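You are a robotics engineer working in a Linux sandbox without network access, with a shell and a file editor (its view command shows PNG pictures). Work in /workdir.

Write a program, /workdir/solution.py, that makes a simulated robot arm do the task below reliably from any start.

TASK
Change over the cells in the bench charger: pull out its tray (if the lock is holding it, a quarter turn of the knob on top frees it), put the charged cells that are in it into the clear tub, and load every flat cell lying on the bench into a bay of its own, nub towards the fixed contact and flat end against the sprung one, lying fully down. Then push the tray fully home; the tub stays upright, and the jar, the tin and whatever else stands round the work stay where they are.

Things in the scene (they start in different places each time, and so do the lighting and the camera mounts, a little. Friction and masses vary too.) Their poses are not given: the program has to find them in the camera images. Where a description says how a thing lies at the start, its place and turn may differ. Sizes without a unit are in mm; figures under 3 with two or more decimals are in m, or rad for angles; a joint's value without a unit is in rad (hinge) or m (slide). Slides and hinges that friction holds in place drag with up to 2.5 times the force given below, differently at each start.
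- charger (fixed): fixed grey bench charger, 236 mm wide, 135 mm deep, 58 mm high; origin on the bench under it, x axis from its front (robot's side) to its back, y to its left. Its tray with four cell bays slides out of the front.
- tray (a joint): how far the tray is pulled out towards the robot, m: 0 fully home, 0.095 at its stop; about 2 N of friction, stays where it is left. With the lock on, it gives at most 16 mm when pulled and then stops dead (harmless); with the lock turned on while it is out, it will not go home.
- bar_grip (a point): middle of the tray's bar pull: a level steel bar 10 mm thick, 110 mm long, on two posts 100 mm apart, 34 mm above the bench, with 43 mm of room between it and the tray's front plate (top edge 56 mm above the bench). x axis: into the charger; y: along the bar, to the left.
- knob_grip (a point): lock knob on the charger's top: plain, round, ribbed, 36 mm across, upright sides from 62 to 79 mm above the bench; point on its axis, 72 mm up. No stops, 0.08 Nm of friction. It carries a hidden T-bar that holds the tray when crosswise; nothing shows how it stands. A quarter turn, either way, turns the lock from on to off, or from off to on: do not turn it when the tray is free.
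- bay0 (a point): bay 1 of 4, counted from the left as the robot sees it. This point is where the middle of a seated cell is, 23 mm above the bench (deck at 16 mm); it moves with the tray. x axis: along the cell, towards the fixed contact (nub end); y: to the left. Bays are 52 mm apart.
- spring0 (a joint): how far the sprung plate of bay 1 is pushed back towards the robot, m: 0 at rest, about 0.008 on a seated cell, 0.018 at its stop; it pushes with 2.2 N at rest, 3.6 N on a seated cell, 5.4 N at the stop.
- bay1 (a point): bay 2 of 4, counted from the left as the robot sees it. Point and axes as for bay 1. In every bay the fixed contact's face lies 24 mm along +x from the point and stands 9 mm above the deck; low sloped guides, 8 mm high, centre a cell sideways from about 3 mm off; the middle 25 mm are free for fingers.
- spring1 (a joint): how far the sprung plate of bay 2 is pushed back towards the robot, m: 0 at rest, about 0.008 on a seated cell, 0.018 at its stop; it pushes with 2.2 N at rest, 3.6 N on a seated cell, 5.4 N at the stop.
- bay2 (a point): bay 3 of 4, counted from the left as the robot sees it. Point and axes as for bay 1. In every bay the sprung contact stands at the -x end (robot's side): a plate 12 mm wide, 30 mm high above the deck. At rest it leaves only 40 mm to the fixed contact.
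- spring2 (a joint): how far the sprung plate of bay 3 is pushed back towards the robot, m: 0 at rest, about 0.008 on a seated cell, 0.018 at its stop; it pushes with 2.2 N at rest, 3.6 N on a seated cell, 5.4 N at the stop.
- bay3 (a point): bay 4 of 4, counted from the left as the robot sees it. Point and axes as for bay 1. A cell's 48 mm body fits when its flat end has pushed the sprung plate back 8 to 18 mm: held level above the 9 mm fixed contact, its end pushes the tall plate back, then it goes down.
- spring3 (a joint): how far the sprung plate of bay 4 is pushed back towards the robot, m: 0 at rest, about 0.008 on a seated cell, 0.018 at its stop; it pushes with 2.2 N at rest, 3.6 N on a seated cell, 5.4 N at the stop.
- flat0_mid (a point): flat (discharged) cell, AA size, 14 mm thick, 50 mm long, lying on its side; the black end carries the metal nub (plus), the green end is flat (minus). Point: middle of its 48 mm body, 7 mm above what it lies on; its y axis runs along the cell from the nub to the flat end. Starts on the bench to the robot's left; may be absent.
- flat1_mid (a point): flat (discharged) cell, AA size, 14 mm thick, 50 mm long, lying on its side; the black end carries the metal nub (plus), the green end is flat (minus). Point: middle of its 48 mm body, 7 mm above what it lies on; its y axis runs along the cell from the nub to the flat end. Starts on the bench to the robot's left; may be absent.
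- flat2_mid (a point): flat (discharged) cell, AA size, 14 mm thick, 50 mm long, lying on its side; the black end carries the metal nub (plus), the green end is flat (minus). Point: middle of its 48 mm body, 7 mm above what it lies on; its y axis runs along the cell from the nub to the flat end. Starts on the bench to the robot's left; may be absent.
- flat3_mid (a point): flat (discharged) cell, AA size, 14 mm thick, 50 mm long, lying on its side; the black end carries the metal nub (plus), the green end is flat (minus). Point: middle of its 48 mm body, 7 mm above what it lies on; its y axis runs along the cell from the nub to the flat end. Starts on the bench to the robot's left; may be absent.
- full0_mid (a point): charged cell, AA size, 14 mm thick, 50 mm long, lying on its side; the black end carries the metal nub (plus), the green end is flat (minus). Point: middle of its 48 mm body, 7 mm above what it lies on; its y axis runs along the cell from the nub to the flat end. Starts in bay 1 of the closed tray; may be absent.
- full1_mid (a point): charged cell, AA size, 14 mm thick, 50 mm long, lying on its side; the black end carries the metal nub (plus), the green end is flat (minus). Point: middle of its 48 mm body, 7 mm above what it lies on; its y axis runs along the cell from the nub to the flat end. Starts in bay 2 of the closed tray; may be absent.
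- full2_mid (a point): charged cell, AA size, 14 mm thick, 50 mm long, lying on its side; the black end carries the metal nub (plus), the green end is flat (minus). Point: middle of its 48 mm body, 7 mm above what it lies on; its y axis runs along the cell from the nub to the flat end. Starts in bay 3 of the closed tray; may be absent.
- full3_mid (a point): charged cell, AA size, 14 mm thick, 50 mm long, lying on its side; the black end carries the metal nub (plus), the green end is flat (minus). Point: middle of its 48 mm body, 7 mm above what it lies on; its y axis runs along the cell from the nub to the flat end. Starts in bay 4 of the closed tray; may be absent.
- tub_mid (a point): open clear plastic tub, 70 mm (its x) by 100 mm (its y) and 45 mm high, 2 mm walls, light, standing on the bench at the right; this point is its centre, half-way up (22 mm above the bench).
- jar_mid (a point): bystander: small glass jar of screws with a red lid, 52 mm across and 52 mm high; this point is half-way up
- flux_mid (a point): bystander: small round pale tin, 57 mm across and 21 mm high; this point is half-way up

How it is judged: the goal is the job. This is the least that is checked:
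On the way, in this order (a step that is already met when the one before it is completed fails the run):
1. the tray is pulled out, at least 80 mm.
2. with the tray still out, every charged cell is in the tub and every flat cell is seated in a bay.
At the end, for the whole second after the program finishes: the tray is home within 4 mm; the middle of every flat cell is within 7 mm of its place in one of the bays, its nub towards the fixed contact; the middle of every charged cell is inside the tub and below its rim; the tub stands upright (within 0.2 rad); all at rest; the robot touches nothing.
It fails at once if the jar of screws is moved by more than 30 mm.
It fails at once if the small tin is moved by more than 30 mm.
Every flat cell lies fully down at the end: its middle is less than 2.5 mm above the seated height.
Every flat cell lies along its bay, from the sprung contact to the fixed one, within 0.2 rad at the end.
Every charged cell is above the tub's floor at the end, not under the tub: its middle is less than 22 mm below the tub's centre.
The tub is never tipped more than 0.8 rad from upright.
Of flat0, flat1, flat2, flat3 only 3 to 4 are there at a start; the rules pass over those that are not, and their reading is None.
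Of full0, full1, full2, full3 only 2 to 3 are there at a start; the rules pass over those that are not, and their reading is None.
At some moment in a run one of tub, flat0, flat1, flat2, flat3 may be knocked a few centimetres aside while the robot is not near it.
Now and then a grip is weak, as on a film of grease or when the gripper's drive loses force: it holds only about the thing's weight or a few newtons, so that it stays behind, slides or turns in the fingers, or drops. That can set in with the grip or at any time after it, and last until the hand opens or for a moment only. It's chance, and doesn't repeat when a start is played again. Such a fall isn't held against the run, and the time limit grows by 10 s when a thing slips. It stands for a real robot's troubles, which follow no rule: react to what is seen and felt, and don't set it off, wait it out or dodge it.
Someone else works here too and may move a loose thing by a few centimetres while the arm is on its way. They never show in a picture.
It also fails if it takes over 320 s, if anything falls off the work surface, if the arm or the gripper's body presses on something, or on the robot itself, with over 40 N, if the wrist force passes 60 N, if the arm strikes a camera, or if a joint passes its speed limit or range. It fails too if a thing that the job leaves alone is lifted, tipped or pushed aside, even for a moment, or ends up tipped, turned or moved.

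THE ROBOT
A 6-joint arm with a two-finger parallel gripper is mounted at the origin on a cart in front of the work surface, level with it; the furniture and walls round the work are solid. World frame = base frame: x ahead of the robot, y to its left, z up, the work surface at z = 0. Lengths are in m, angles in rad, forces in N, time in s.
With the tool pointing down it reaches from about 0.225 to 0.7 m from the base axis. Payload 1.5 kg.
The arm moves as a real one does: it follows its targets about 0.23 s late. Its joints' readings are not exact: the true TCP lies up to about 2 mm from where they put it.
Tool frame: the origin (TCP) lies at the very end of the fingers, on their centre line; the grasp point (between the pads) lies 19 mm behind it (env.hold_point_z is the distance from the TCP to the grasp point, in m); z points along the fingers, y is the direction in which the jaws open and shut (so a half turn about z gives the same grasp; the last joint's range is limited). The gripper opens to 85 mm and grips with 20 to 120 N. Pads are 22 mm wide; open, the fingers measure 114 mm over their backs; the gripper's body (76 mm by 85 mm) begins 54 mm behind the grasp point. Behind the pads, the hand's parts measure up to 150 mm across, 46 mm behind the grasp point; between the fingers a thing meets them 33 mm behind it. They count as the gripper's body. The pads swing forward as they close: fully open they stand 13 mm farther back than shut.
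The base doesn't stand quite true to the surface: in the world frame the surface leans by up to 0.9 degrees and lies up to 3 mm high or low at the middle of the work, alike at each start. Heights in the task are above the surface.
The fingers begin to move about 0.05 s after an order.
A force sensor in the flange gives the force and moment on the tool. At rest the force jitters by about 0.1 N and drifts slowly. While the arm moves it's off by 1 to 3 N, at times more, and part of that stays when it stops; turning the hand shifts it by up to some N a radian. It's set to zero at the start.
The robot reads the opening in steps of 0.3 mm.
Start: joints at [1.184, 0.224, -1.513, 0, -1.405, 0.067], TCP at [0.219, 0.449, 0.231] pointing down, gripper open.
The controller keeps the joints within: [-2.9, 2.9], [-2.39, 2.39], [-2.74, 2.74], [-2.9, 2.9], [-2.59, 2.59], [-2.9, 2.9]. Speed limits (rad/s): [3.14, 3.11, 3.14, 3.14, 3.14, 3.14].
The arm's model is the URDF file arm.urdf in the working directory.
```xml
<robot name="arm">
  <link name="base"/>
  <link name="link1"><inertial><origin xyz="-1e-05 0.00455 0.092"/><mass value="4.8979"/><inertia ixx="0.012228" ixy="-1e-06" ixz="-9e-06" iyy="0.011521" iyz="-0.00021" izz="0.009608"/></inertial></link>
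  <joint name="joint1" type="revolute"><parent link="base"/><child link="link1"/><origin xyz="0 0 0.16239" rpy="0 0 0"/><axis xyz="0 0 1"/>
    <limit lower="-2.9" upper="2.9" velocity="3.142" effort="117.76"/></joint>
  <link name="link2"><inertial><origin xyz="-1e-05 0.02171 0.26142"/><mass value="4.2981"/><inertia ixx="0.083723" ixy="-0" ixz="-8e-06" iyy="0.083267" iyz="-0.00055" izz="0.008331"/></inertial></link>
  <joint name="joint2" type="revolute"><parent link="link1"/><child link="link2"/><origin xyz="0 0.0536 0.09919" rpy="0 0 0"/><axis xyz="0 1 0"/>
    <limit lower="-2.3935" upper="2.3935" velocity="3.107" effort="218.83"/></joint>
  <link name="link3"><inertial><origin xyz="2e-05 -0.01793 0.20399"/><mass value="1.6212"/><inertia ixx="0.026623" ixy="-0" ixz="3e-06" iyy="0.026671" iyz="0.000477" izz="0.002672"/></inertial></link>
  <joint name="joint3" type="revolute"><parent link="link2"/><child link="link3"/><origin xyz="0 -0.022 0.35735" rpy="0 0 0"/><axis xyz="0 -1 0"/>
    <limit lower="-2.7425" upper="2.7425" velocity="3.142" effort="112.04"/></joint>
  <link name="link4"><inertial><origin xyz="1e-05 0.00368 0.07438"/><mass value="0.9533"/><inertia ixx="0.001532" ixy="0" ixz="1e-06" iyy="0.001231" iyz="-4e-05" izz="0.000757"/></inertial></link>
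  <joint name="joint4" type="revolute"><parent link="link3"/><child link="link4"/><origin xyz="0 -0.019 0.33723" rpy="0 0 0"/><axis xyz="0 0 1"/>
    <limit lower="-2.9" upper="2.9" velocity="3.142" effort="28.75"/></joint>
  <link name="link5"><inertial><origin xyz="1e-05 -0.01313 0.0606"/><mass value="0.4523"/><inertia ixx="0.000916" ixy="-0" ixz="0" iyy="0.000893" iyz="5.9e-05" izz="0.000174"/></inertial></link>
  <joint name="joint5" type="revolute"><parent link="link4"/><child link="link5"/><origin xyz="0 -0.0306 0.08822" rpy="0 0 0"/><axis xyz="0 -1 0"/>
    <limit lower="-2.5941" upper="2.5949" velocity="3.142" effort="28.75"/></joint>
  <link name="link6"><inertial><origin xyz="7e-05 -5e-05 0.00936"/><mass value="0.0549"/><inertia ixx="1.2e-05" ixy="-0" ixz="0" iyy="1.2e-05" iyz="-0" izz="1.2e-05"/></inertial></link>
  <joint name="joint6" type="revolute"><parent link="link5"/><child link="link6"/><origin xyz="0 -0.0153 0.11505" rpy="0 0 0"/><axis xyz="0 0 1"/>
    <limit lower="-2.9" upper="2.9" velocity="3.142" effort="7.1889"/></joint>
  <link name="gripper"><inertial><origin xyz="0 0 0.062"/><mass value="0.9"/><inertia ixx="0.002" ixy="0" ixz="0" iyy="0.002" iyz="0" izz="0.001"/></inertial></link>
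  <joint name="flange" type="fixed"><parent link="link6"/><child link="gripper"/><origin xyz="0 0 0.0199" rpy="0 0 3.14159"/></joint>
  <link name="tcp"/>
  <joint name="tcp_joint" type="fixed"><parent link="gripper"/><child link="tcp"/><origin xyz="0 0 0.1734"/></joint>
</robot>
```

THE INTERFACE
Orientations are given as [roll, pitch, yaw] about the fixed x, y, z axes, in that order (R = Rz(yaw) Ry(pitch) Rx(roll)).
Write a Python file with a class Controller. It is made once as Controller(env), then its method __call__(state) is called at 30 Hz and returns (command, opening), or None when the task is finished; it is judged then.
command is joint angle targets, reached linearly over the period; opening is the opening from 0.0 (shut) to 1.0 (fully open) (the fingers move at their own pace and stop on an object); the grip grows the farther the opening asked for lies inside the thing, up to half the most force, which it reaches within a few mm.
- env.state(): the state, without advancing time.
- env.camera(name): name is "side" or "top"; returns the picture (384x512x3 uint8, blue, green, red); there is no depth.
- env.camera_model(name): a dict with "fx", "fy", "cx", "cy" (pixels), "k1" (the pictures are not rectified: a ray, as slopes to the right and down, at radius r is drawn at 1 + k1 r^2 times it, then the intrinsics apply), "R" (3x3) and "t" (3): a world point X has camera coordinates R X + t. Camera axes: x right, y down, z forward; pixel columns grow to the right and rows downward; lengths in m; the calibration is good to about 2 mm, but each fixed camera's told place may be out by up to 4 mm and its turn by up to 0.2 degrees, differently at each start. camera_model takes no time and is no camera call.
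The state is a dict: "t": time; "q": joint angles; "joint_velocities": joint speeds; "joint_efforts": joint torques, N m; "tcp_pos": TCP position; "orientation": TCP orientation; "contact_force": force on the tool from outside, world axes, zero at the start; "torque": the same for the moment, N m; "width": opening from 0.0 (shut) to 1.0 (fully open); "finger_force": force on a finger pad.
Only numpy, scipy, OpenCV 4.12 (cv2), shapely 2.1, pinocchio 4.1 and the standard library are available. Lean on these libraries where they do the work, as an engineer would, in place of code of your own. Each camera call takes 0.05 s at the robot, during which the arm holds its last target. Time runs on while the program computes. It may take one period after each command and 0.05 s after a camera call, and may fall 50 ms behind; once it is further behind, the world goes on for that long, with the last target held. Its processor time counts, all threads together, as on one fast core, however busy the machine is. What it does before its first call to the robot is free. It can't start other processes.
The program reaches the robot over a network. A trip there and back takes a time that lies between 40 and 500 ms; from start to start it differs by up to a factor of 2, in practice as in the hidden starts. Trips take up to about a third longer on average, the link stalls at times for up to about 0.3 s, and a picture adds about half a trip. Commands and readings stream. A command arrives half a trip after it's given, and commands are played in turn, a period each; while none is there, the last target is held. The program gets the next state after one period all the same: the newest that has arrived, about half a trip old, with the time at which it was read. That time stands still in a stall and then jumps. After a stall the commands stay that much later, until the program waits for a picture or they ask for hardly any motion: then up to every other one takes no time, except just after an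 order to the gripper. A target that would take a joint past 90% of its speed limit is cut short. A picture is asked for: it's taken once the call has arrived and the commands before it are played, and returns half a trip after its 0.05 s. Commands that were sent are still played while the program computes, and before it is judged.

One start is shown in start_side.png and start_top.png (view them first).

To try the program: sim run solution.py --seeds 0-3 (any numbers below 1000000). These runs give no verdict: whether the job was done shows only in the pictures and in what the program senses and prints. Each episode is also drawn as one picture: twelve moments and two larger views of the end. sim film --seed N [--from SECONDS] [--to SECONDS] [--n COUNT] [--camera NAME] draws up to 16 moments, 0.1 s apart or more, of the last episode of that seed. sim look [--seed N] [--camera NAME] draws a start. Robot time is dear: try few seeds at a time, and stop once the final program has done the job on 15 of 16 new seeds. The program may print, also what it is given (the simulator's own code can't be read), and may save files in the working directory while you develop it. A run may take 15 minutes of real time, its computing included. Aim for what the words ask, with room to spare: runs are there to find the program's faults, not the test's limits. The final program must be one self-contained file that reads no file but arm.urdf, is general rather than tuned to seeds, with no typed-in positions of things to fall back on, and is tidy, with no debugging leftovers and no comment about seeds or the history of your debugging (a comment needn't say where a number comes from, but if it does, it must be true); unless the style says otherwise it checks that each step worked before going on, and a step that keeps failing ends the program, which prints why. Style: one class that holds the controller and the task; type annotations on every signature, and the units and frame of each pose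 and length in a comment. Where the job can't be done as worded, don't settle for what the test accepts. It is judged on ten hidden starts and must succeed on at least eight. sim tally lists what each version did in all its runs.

View /workdir/start_side.png

View /workdir/start_top.png

```bash
cd /workdir; ls -la; sim --help; sim run --help; sim film --help; sim look --help; nproc; python3 --version
```

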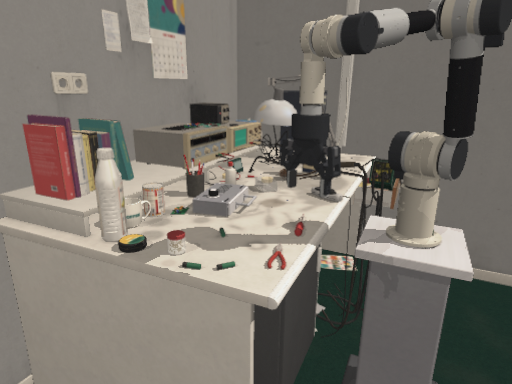

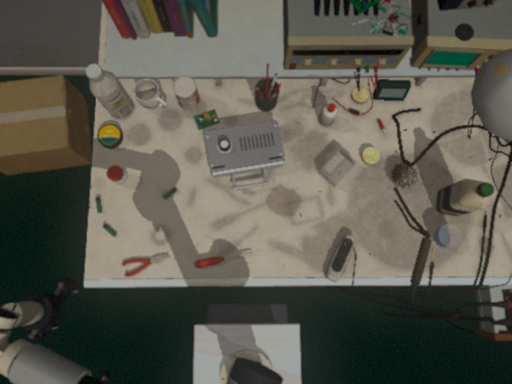

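```text
total 536
drwxr-xr-x  3 agent agent   4096 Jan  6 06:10 .
drwxr-xr-x 23 root  root    4096 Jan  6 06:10 ..
-rw-r--r--  1 agent agent   3036 Jan  1  1970 arm.urdf
drwxr-xr-x  2 agent agent   4096 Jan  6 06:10 pics
-rw-r--r--  1 agent agent 223343 Jan  1  1970 start_side.png
-rw-r--r--  1 agent agent 304121 Jan  1  1970 start_top.png
usage: sim [-h] {run,look,film,tally} ...

positional arguments:
  {run,look,film,tally}

options:
  -h, --help            show this help message and exit
usage: sim run [-h] [--seeds SEEDS] [--film] program

positional arguments:
  program

options:
  -h, --help     show this help message and exit
  --seeds SEEDS
  --film
usage: sim film [-h] [--seed SEED] [--from START] [--to STOP] [--n N]
                [--camera CAMERA]

options:
  -h, --help       show this help message and exit
  --seed SEED
  --from START
  --to STOP
  --n N
  --camera CAMERA
usage: sim look [-h] [--seed SEED] [--camera CAMERA]

options:
  -h, --help       show this help message and exit
  --seed SEED
  --camera CAMERA
4
Python 3.13.15
```

```bash
cd /workdir; cat arm.urdf | head -5; ls pics; sim look --seed 1; sim look --seed 2 --camera top; ls pics; sim tally; python3 -c "import cv2, scipy, shapely, pinocchio; print(cv2.__version__, scipy.__version__)"; python3 -c "import matplotlib"
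```

```text
<robot name="arm">
  <link name="base"/>
  <link name="link1"><inertial><origin xyz="-1e-05 0.00455 0.092"/><mass value="4.8979"/><inertia ixx="0.012228" ixy="-1e-06" ixz="-9e-06" iyy="0.011521" iyz="-0.00021" izz="0.009608"/></inertial></link>
  <joint name="joint1" type="revolute"><parent link="base"/><child link="link1"/><origin xyz="0 0 0.16239" rpy="0 0 0"/><axis xyz="0 0 1"/>
    <limit lower="-2.9" upper="2.9" velocity="3.142" effort="117.76"/></joint>
picture: /workdir/pics/look_1.png
picture: /workdir/pics/look_2.png
look_1.png
look_2.png
no runs yet
4.12.0 1.16.1
Traceback (most recent call last):
  File "<string>", line 1, in <module>
    import matplotlib
ModuleNotFoundError: No module named 'matplotlib'
```

View /workdir/pics/look_1.png

View /workdir/pics/look_2.png

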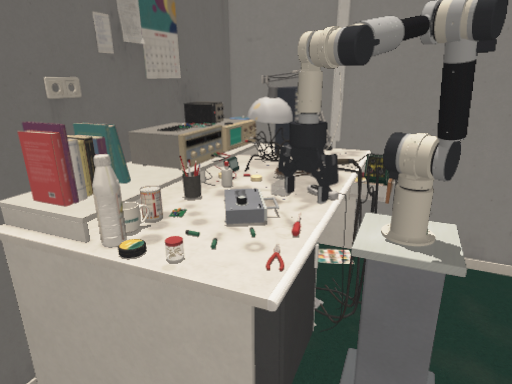

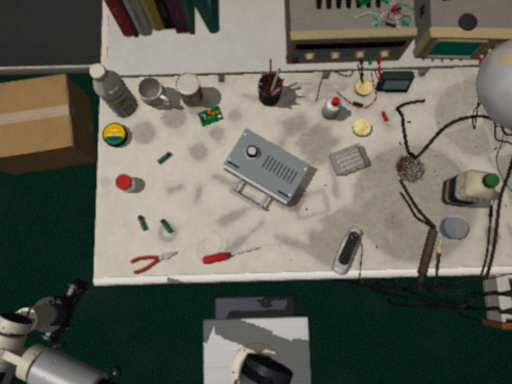

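```bash
mkdir -p /workdir/dev /workdir/data; cd /workdir; cat > dev/cap.py <<'E'
import pickle, time, os, numpy as np
class Controller:
    def __init__(s, env):
        s.env=env
    def __call__(s, st):
        e=s.env
        d={'st':st,'hp':e.hold_point_z}
        t0=e.state()['t']
        d['top']=[e.camera('top') for _ in range(3)]
        d['side']=[e.camera('side') for _ in range(2)]
        d['mt']=e.camera_model('top'); d['ms']=e.camera_model('side')
        print(t0,e.state()['t'],e.hold_point_z,[a for a in dir(e) if not a.startswith('_')])
        print(st); print(d['mt']); print(d['ms'])
        n='/workdir/data/cap_%d.pkl'%int(time.time()*1000)
        pickle.dump(d,open(n,'wb')); print(n)
        return None
E
time sim run dev/cap.py --seeds 0-1; ls data pics
```

```text
seed 0: ran (2.11 s)
  peaks (forces smoothed over 0.04 s; joint_speed as a share of its limit): {'wrist_N': 0.02, 'joint_speed': 0.0}
  printed:
    0.0 0.775 0.0187 ['PlanningError', 'camera', 'camera_model', 'hold_point_z', 'state']
    {'t': 0.0, 'q': array([ 1.18357950e+00,  2.24346755e-01, -1.51382651e+00,  1.23424133e-04,
           -1.40460139e+00,  6.65347908e-02]), 'joint_velocities': array([ 1.07124180e-03, -7.08531499e-04, -1.69444523e-03, -9.79897139e-04,
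           -2.49572914e-03, -6.62451010e-05]), 'joint_efforts': array([-8.42171532e-02, -1.82505918e+01,  1.26915157e+01, -5.87154310e-01,
            5.21774512e-03,  1.87603264e-03]), 'tcp_pos': array([0.21909209, 0.44916075, 0.23074082]), 'orientation': array([-3.14154981e+00,  1.18747292e-03,  1.11702424e+00]), 'contact_force': array([0., 0., 0.]), 'torque': array([-5.49476655e-05, -7.73131208e-04,  4.67675108e-04]), 'finger_force': 0.0, 'width': 1.0}
    {'fx': 436.6792770684392, 'fy': 436.6792770684392, 'cx': 250.0492508319896, 'cy': 185.64820877337857, 'k1': 0.020104410625917377, 'R': array([[ 0.00402016, -0.99998862,  0.00256971],
           [-0.98367898, -0.00441683, -0.17987818],
           [ 0.17988748, -0.00180463, -0.98368554]]), 't': array([0.01513293, 0.57145883, 1.28077382])}
    {'fx': 351.5178288695402, 'fy': 351.5178288695402, 'cx': 253.91956695346215, 'cy': 194.22724925910435, 'k1': 0.0364945040486997, 'R': array([[-0.90812844, -0.41854425, -0.01111056],
           [-0.11629255,  0.27763811, -0.95362106],
           [ 0.40221733, -0.86471833, -0.30080464]]), 't': array([0.49540478, 0.13414804, 1.12669082])}
    /workdir/data/cap_1799215923646.pkl
seed 1: ran (2.02 s)
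  peaks (forces smoothed over 0.04 s; joint_speed as a share of its limit): {'wrist_N': 0.02, 'joint_speed': 0.0}
  printed:
    0.0 0.6833 0.0187 ['PlanningError', 'camera', 'camera_model', 'hold_point_z', 'state']
    {'t': 0.0, 'q': array([ 1.18360979e+00,  2.24374515e-01, -1.51386875e+00,  9.32729070e-05,
           -1.40459283e+00,  6.66149118e-02]), 'joint_velocities': array([-5.90239595e-04,  4.62697011e-04, -1.34007989e-03, -7.99360545e-05,
            2.12765497e-03,  2.03016287e-03]), 'joint_efforts': array([-8.32056610e-02, -1.82567083e+01,  1.26938243e+01, -5.86461610e-01,
            1.03720844e-02,  4.35391198e-03]), 'tcp_pos': array([0.21908168, 0.44915095, 0.23071064]), 'orientation': array([-3.14158366e+00,  1.24680703e-03,  1.11697940e+00]), 'contact_force': array([0., 0., 0.]), 'torque': array([0.00896103, 0.00597368, 0.00337661]), 'finger_force': 0.0, 'width': 1.0}
    {'fx': 436.6792770684392, 'fy': 436.6792770684392, 'cx': 250.0492508319896, 'cy': 185.64820877337857, 'k1': 0.020104410625917377, 'R': array([[-0.01912513, -0.999804  ,  0.00511795],
           [-0.98764793,  0.01809588, -0.15564097],
           [ 0.15551785, -0.00803138, -0.98780043]]), 't': array([0.00794775, 0.54126224, 1.29127816])}
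    {'fx': 351.5178288695402, 'fy': 351.5178288695402, 'cx': 253.91956695346215, 'cy': 194.22724925910435, 'k1': 0.0364945040486997, 'R': array([[-0.91503184, -0.40336319, -0.00385586],
           [-0.12685024,  0.29680815, -0.94647448],
           [ 0.38291742, -0.86556517, -0.32275562]]), 't': array([0.49301558, 0.1313103 , 1.14339787])}
    /workdir/data/cap_1799215921066.pkl
2 run
data:
cap_1799215921066.pkl
cap_1799215923646.pkl

pics:
look_1.png
look_2.png

real	0m19.071s
user	0m0.083s
sys	0m0.021s
```

```bash
cd /workdir; sed -i 's/^        print(st); .*//' dev/cap.py; sim run dev/cap.py --seeds 2-15 > dev/cap.log; python3 - <<'E'
import re,os
t=open('/workdir/dev/cap.log').read()
for s,f in re.findall(r'seed (\d+):.*?(/workdir/data/cap_\d+.pkl)',t,re.S): os.rename(f,f'/workdir/data/s{s}.pkl')
os.rename('/workdir/data/cap_1799215923646.pkl','/workdir/data/s0.pkl');os.rename('/workdir/data/cap_1799215921066.pkl','/workdir/data/s1.pkl')
E
grep -A2 printed dev/cap.log | grep 0187 | cut -c1-30
cat > dev/util.py <<'E'
import pickle, numpy as np, cv2
def load(s): return pickle.load(open(f'/workdir/data/s{s}.pkl','rb'))
def proj(m,X):
    X=np.asarray(X,float); c=X@np.array(m['R']).T+m['t']; u=c[...,:2]/c[...,2:]
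    u=u*(1+m['k1']*(u**2).sum(-1,keepdims=True))
    return u*[m['fx'],m['fy']]+[m['cx'],m['cy']]
def ortho(img,m,x0,x1,y0,y1,z,res):
    xs=np.arange(x1,x0,-res); ys=np.arange(y1,y0,-res)
    X=np.stack([xs[:,None]+0*ys,ys+0*xs[:,None],np.full((len(xs),len(ys)),z)],-1)
    p=proj(m,X).astype(np.float32)
    return cv2.remap(img,p[...,0],p[...,1],cv2.INTER_CUBIC)
def avg(l): return np.mean(l,0).round().astype(np.uint8)
E
python3 - <<'E'
import sys; sys.path.insert(0,'/workdir/dev')
from util import *
ims=[]
for s in range(16):
    d=load(s); ims.append(ortho(avg(d['top']),d['mt'],0.2,0.8,-0.45,0.52,0,0.00125))
    print(s,np.std(d['top'][0].astype(float)-d['top'][1])/1.414, -d['mt']['R'].T@d['mt']['t'], -d['ms']['R'].T@d['ms']['t'])
for k in range(2):
    cv2.imwrite(f'/workdir/pics/o{k}.png',np.vstack([np.hstack(ims[8*k+2*i:8*k+2*i+2]) for i in range(4)]))
E
```

View /workdir/pics/o0.png

View /workdir/pics/o1.png

```text
    0.0 0.6667 0.0187 ['Planni
    0.0 0.625 0.0187 ['Plannin
    0.0 0.5917 0.0187 ['Planni
    0.0 0.5833 0.0187 ['Planni
    0.0 0.7333 0.0187 ['Planni
    0.0 0.5667 0.0187 ['Planni
    0.0 0.5917 0.0187 ['Planni
    0.0 0.725 0.0187 ['Plannin
    0.0 0.6833 0.0187 ['Planni
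    0.0 0.55 0.0187 ['Planning
    0.0 0.7333 0.0187 ['Planni
    0.0 0.5833 0.0187 ['Planni
    0.0 0.6333 0.0187 ['Planni
    0.0 0.575 0.0187 ['Plannin
0 2.0998845923301235 [0.33167602 0.01996812 1.36263277] [0.01231702 1.14437441 0.47234445]
1 2.155695172391624 [0.33391173 0.00852232 1.35972703] [0.02995474 1.14957574 0.49522094]
2 2.150512243018694 [0.31855979 0.00195634 1.38643684] [0.0344549  1.14329057 0.48993288]
3 2.1238259860487103 [0.33402002 0.00140534 1.38170063] [0.01204381 1.13994052 0.48638907]
4 2.2123355163853646 [0.33567937 0.00701922 1.35719042] [0.01906687 1.15153479 0.49577989]
5 2.204387793624205 [0.30961323 0.00756847 1.38673777] [0.04193685 1.13957659 0.47993387]
6 2.1977283301600696 [ 0.31827498 -0.01165448  1.38616478] [0.01609543 1.1374388  0.49497129]
7 2.305354968889542 [0.33571607 0.01850463 1.35592078] [0.01457247 1.12424399 0.46537209]
8 2.1484174146418398 [0.30848006 0.0149752  1.37663552] [0.04144703 1.15358317 0.4877973 ]
9 2.1604424122418964 [0.30592893 0.00166194 1.38272981] [0.0315005  1.12399827 0.47983933]
10 1.9312676982026313 [0.32208813 0.00503845 1.38974274] [0.02708183 1.16290361 0.47079417]
11 2.1391053874490478 [0.31147738 0.00612877 1.35694806] [0.01688549 1.14187485 0.47518959]
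12 2.160888788084122 [ 3.15268923e-01 -4.20962895e-04  1.38920632e+00] [0.03600476 1.13163668 0.49044852]
13 1.9638435031226946 [ 0.33329419 -0.00717042  1.3646583 ] [0.03942473 1.12659311 0.47473983]
14 2.09858006058906 [0.30950731 0.00157306 1.35679411] [0.04545489 1.15845931 0.47617413]
15 1.965929917781393 [ 0.31187271 -0.00777171  1.35552114] [0.04507554 1.12646367 0.48941879]
```

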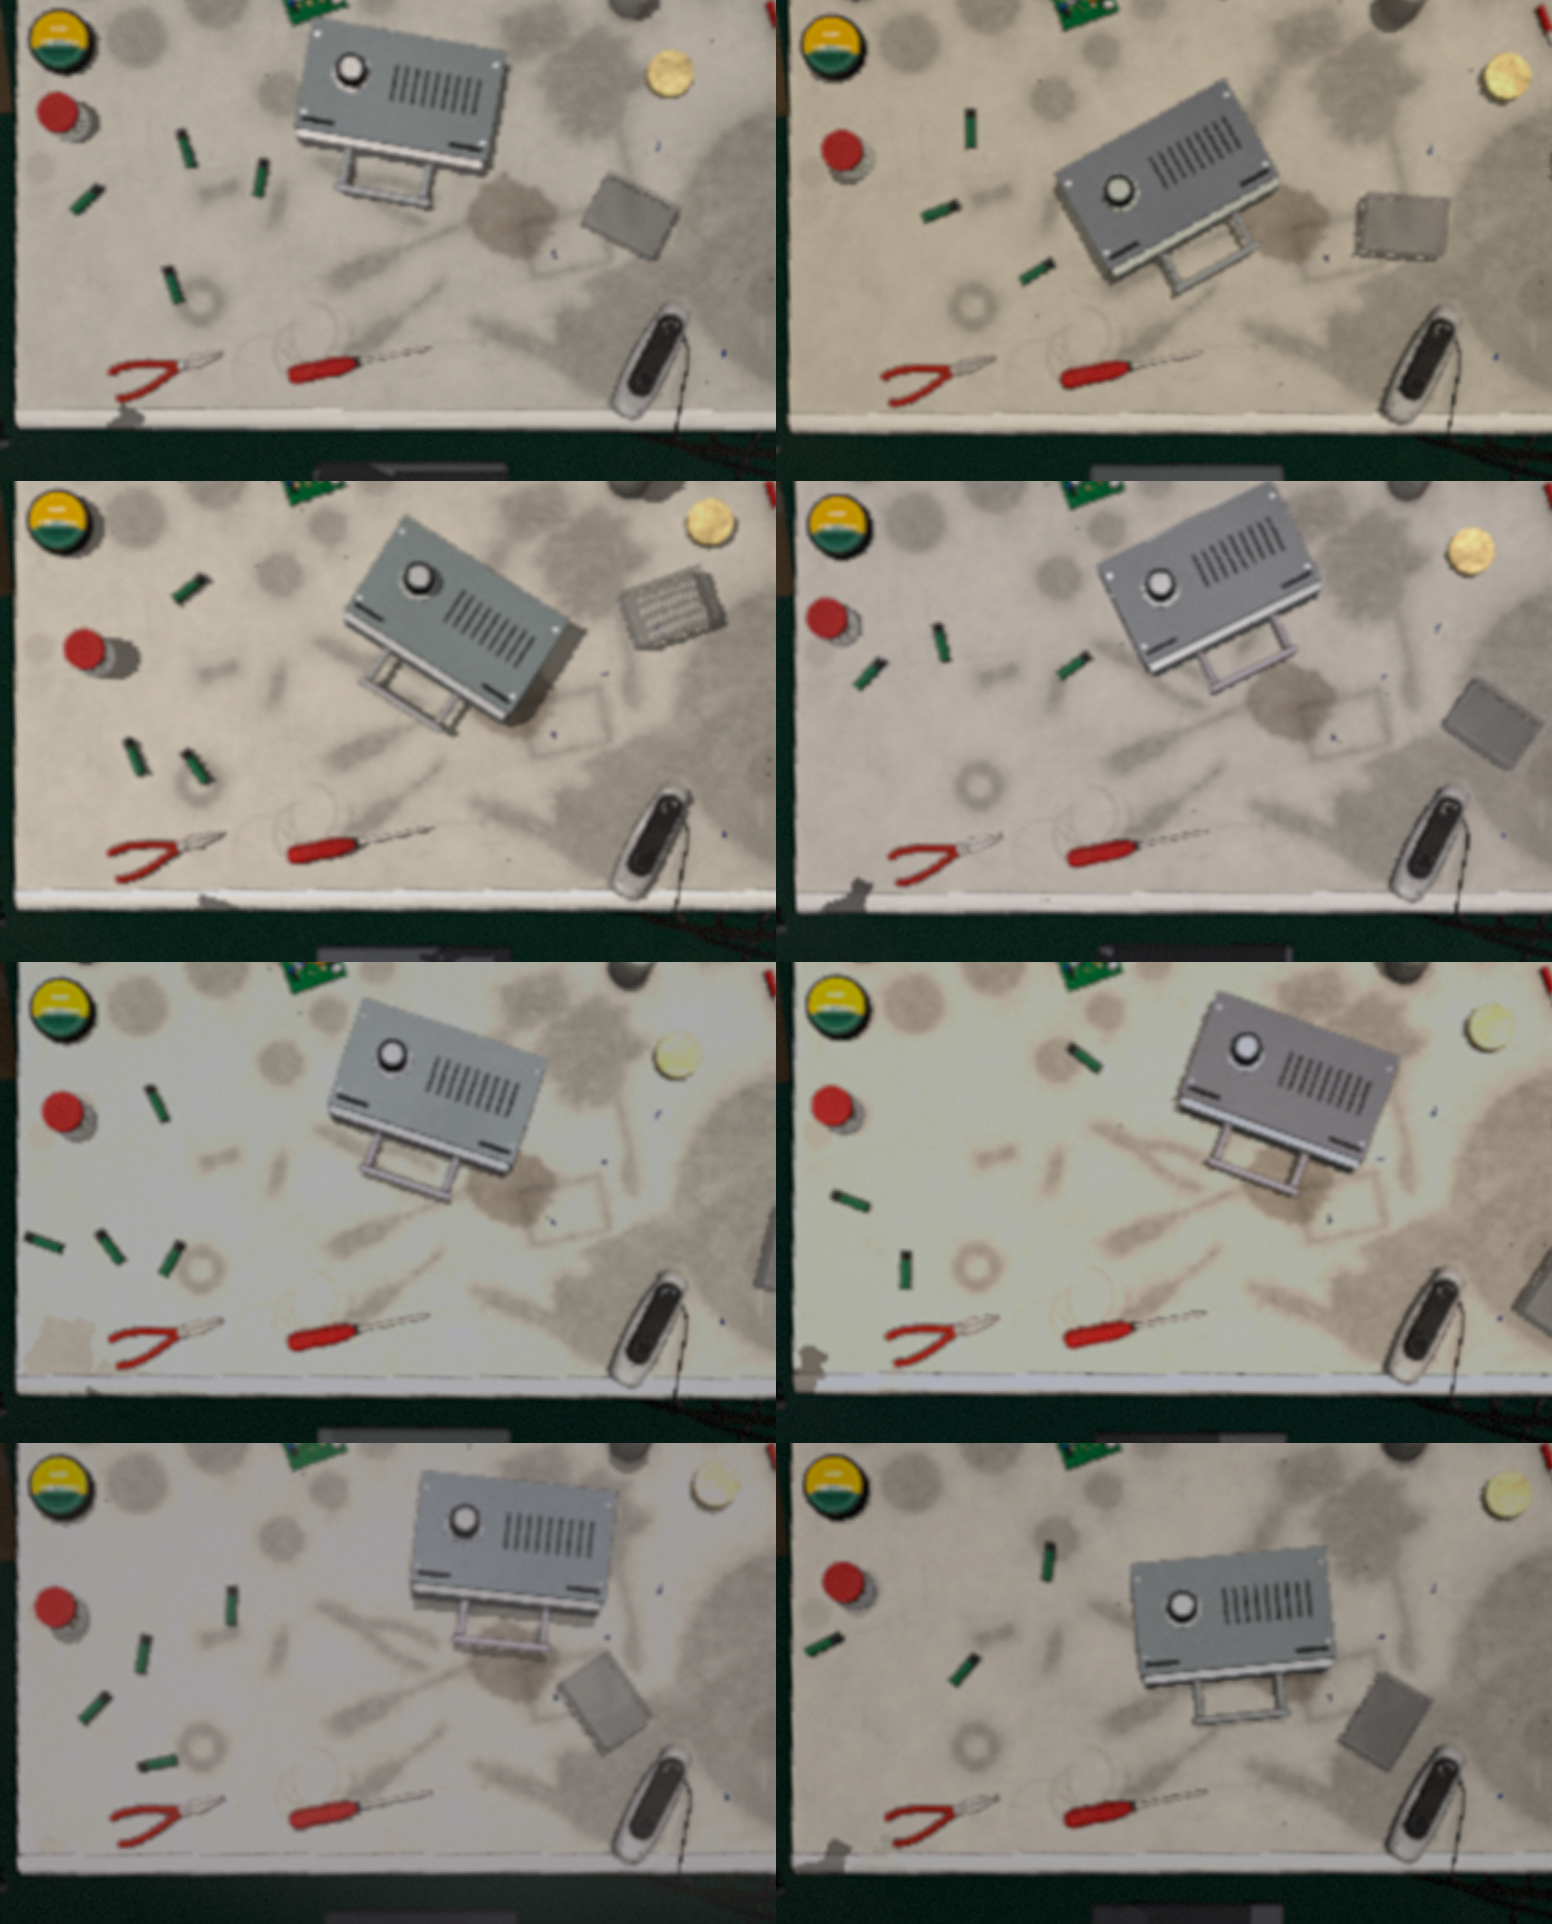

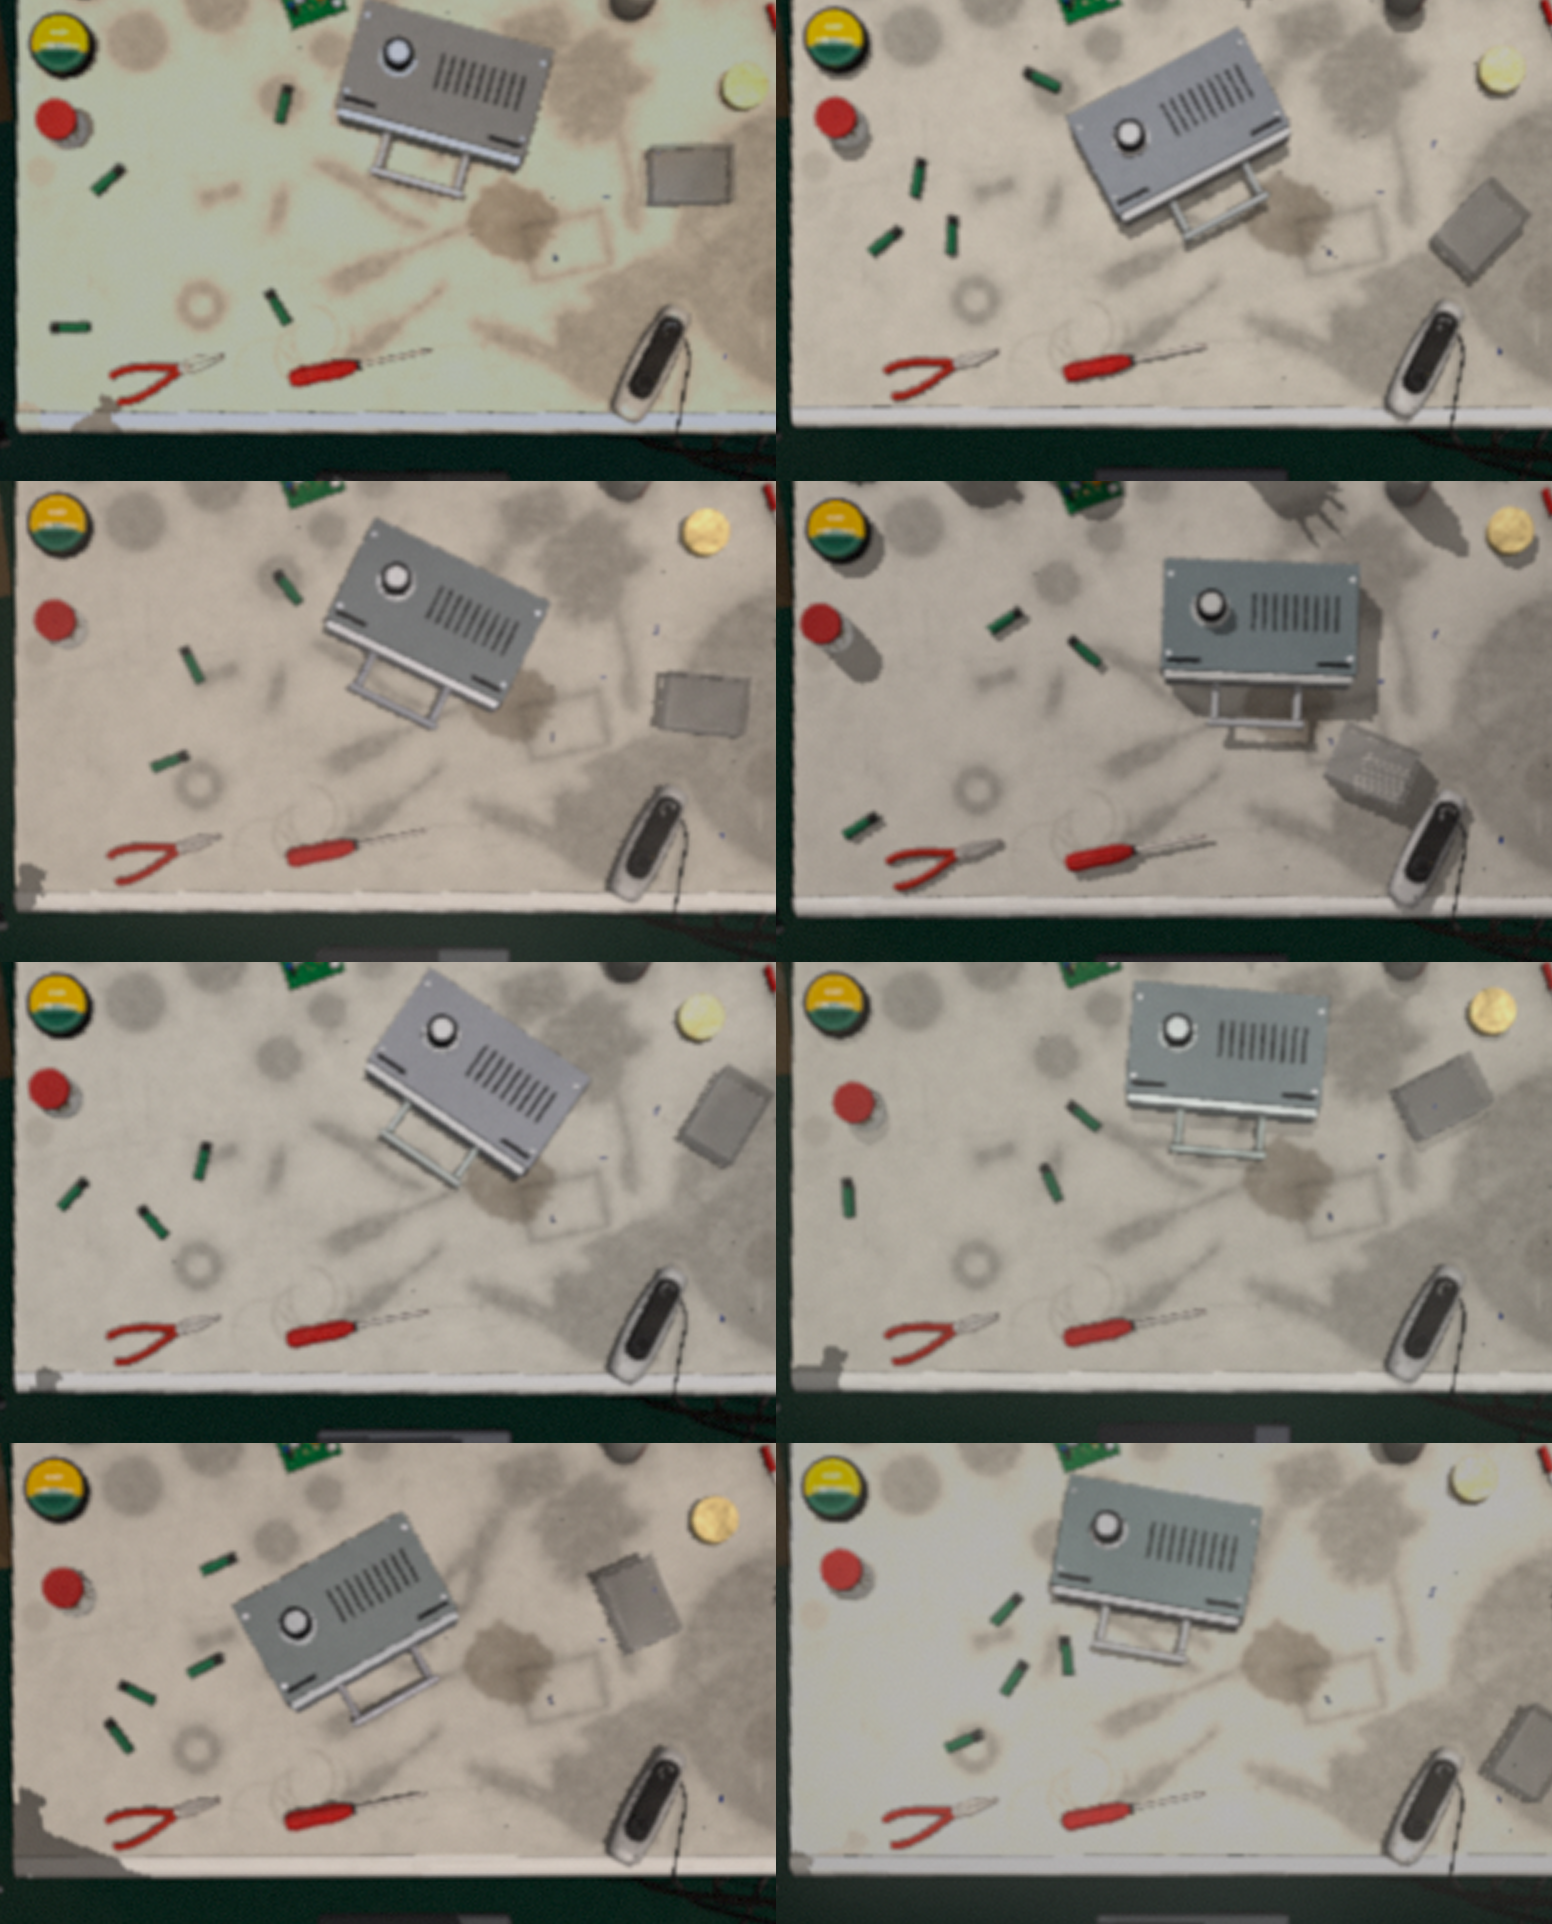

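```bash
cd /workdir; python3 - <<'E'
import sys; sys.path.insert(0,'/workdir/dev')
from util import *
ims=[]
for s in range(16):
    d=load(s); im=ortho(avg(d['top']),d['mt'],0.25,0.75,-0.62,-0.14,0,0.00115); im=np.clip(im*1.35,0,255).astype(np.uint8); cv2.putText(im,str(s),(5,20),0,0.7,(0,0,255),2); ims.append(im)
cv2.imwrite(f'/workdir/pics/o0.png',np.vstack([np.hstack(ims[4*i:4*i+4]) for i in range(4)]))
ims=[]
for s in [0,2,4,5,8,11]:
    d=load(s); ims.append(cv2.resize(avg(d['side'])[140:290,130:350],None,fx=4,fy=4,interpolation=cv2.INTER_CUBIC))
cv2.imwrite(f'/workdir/pics/o1.png',np.vstack([np.hstack(ims[2*i:2*i+2]) for i in range(3)]))
E
```

View /workdir/pics/o0.png

View /workdir/pics/o1.png

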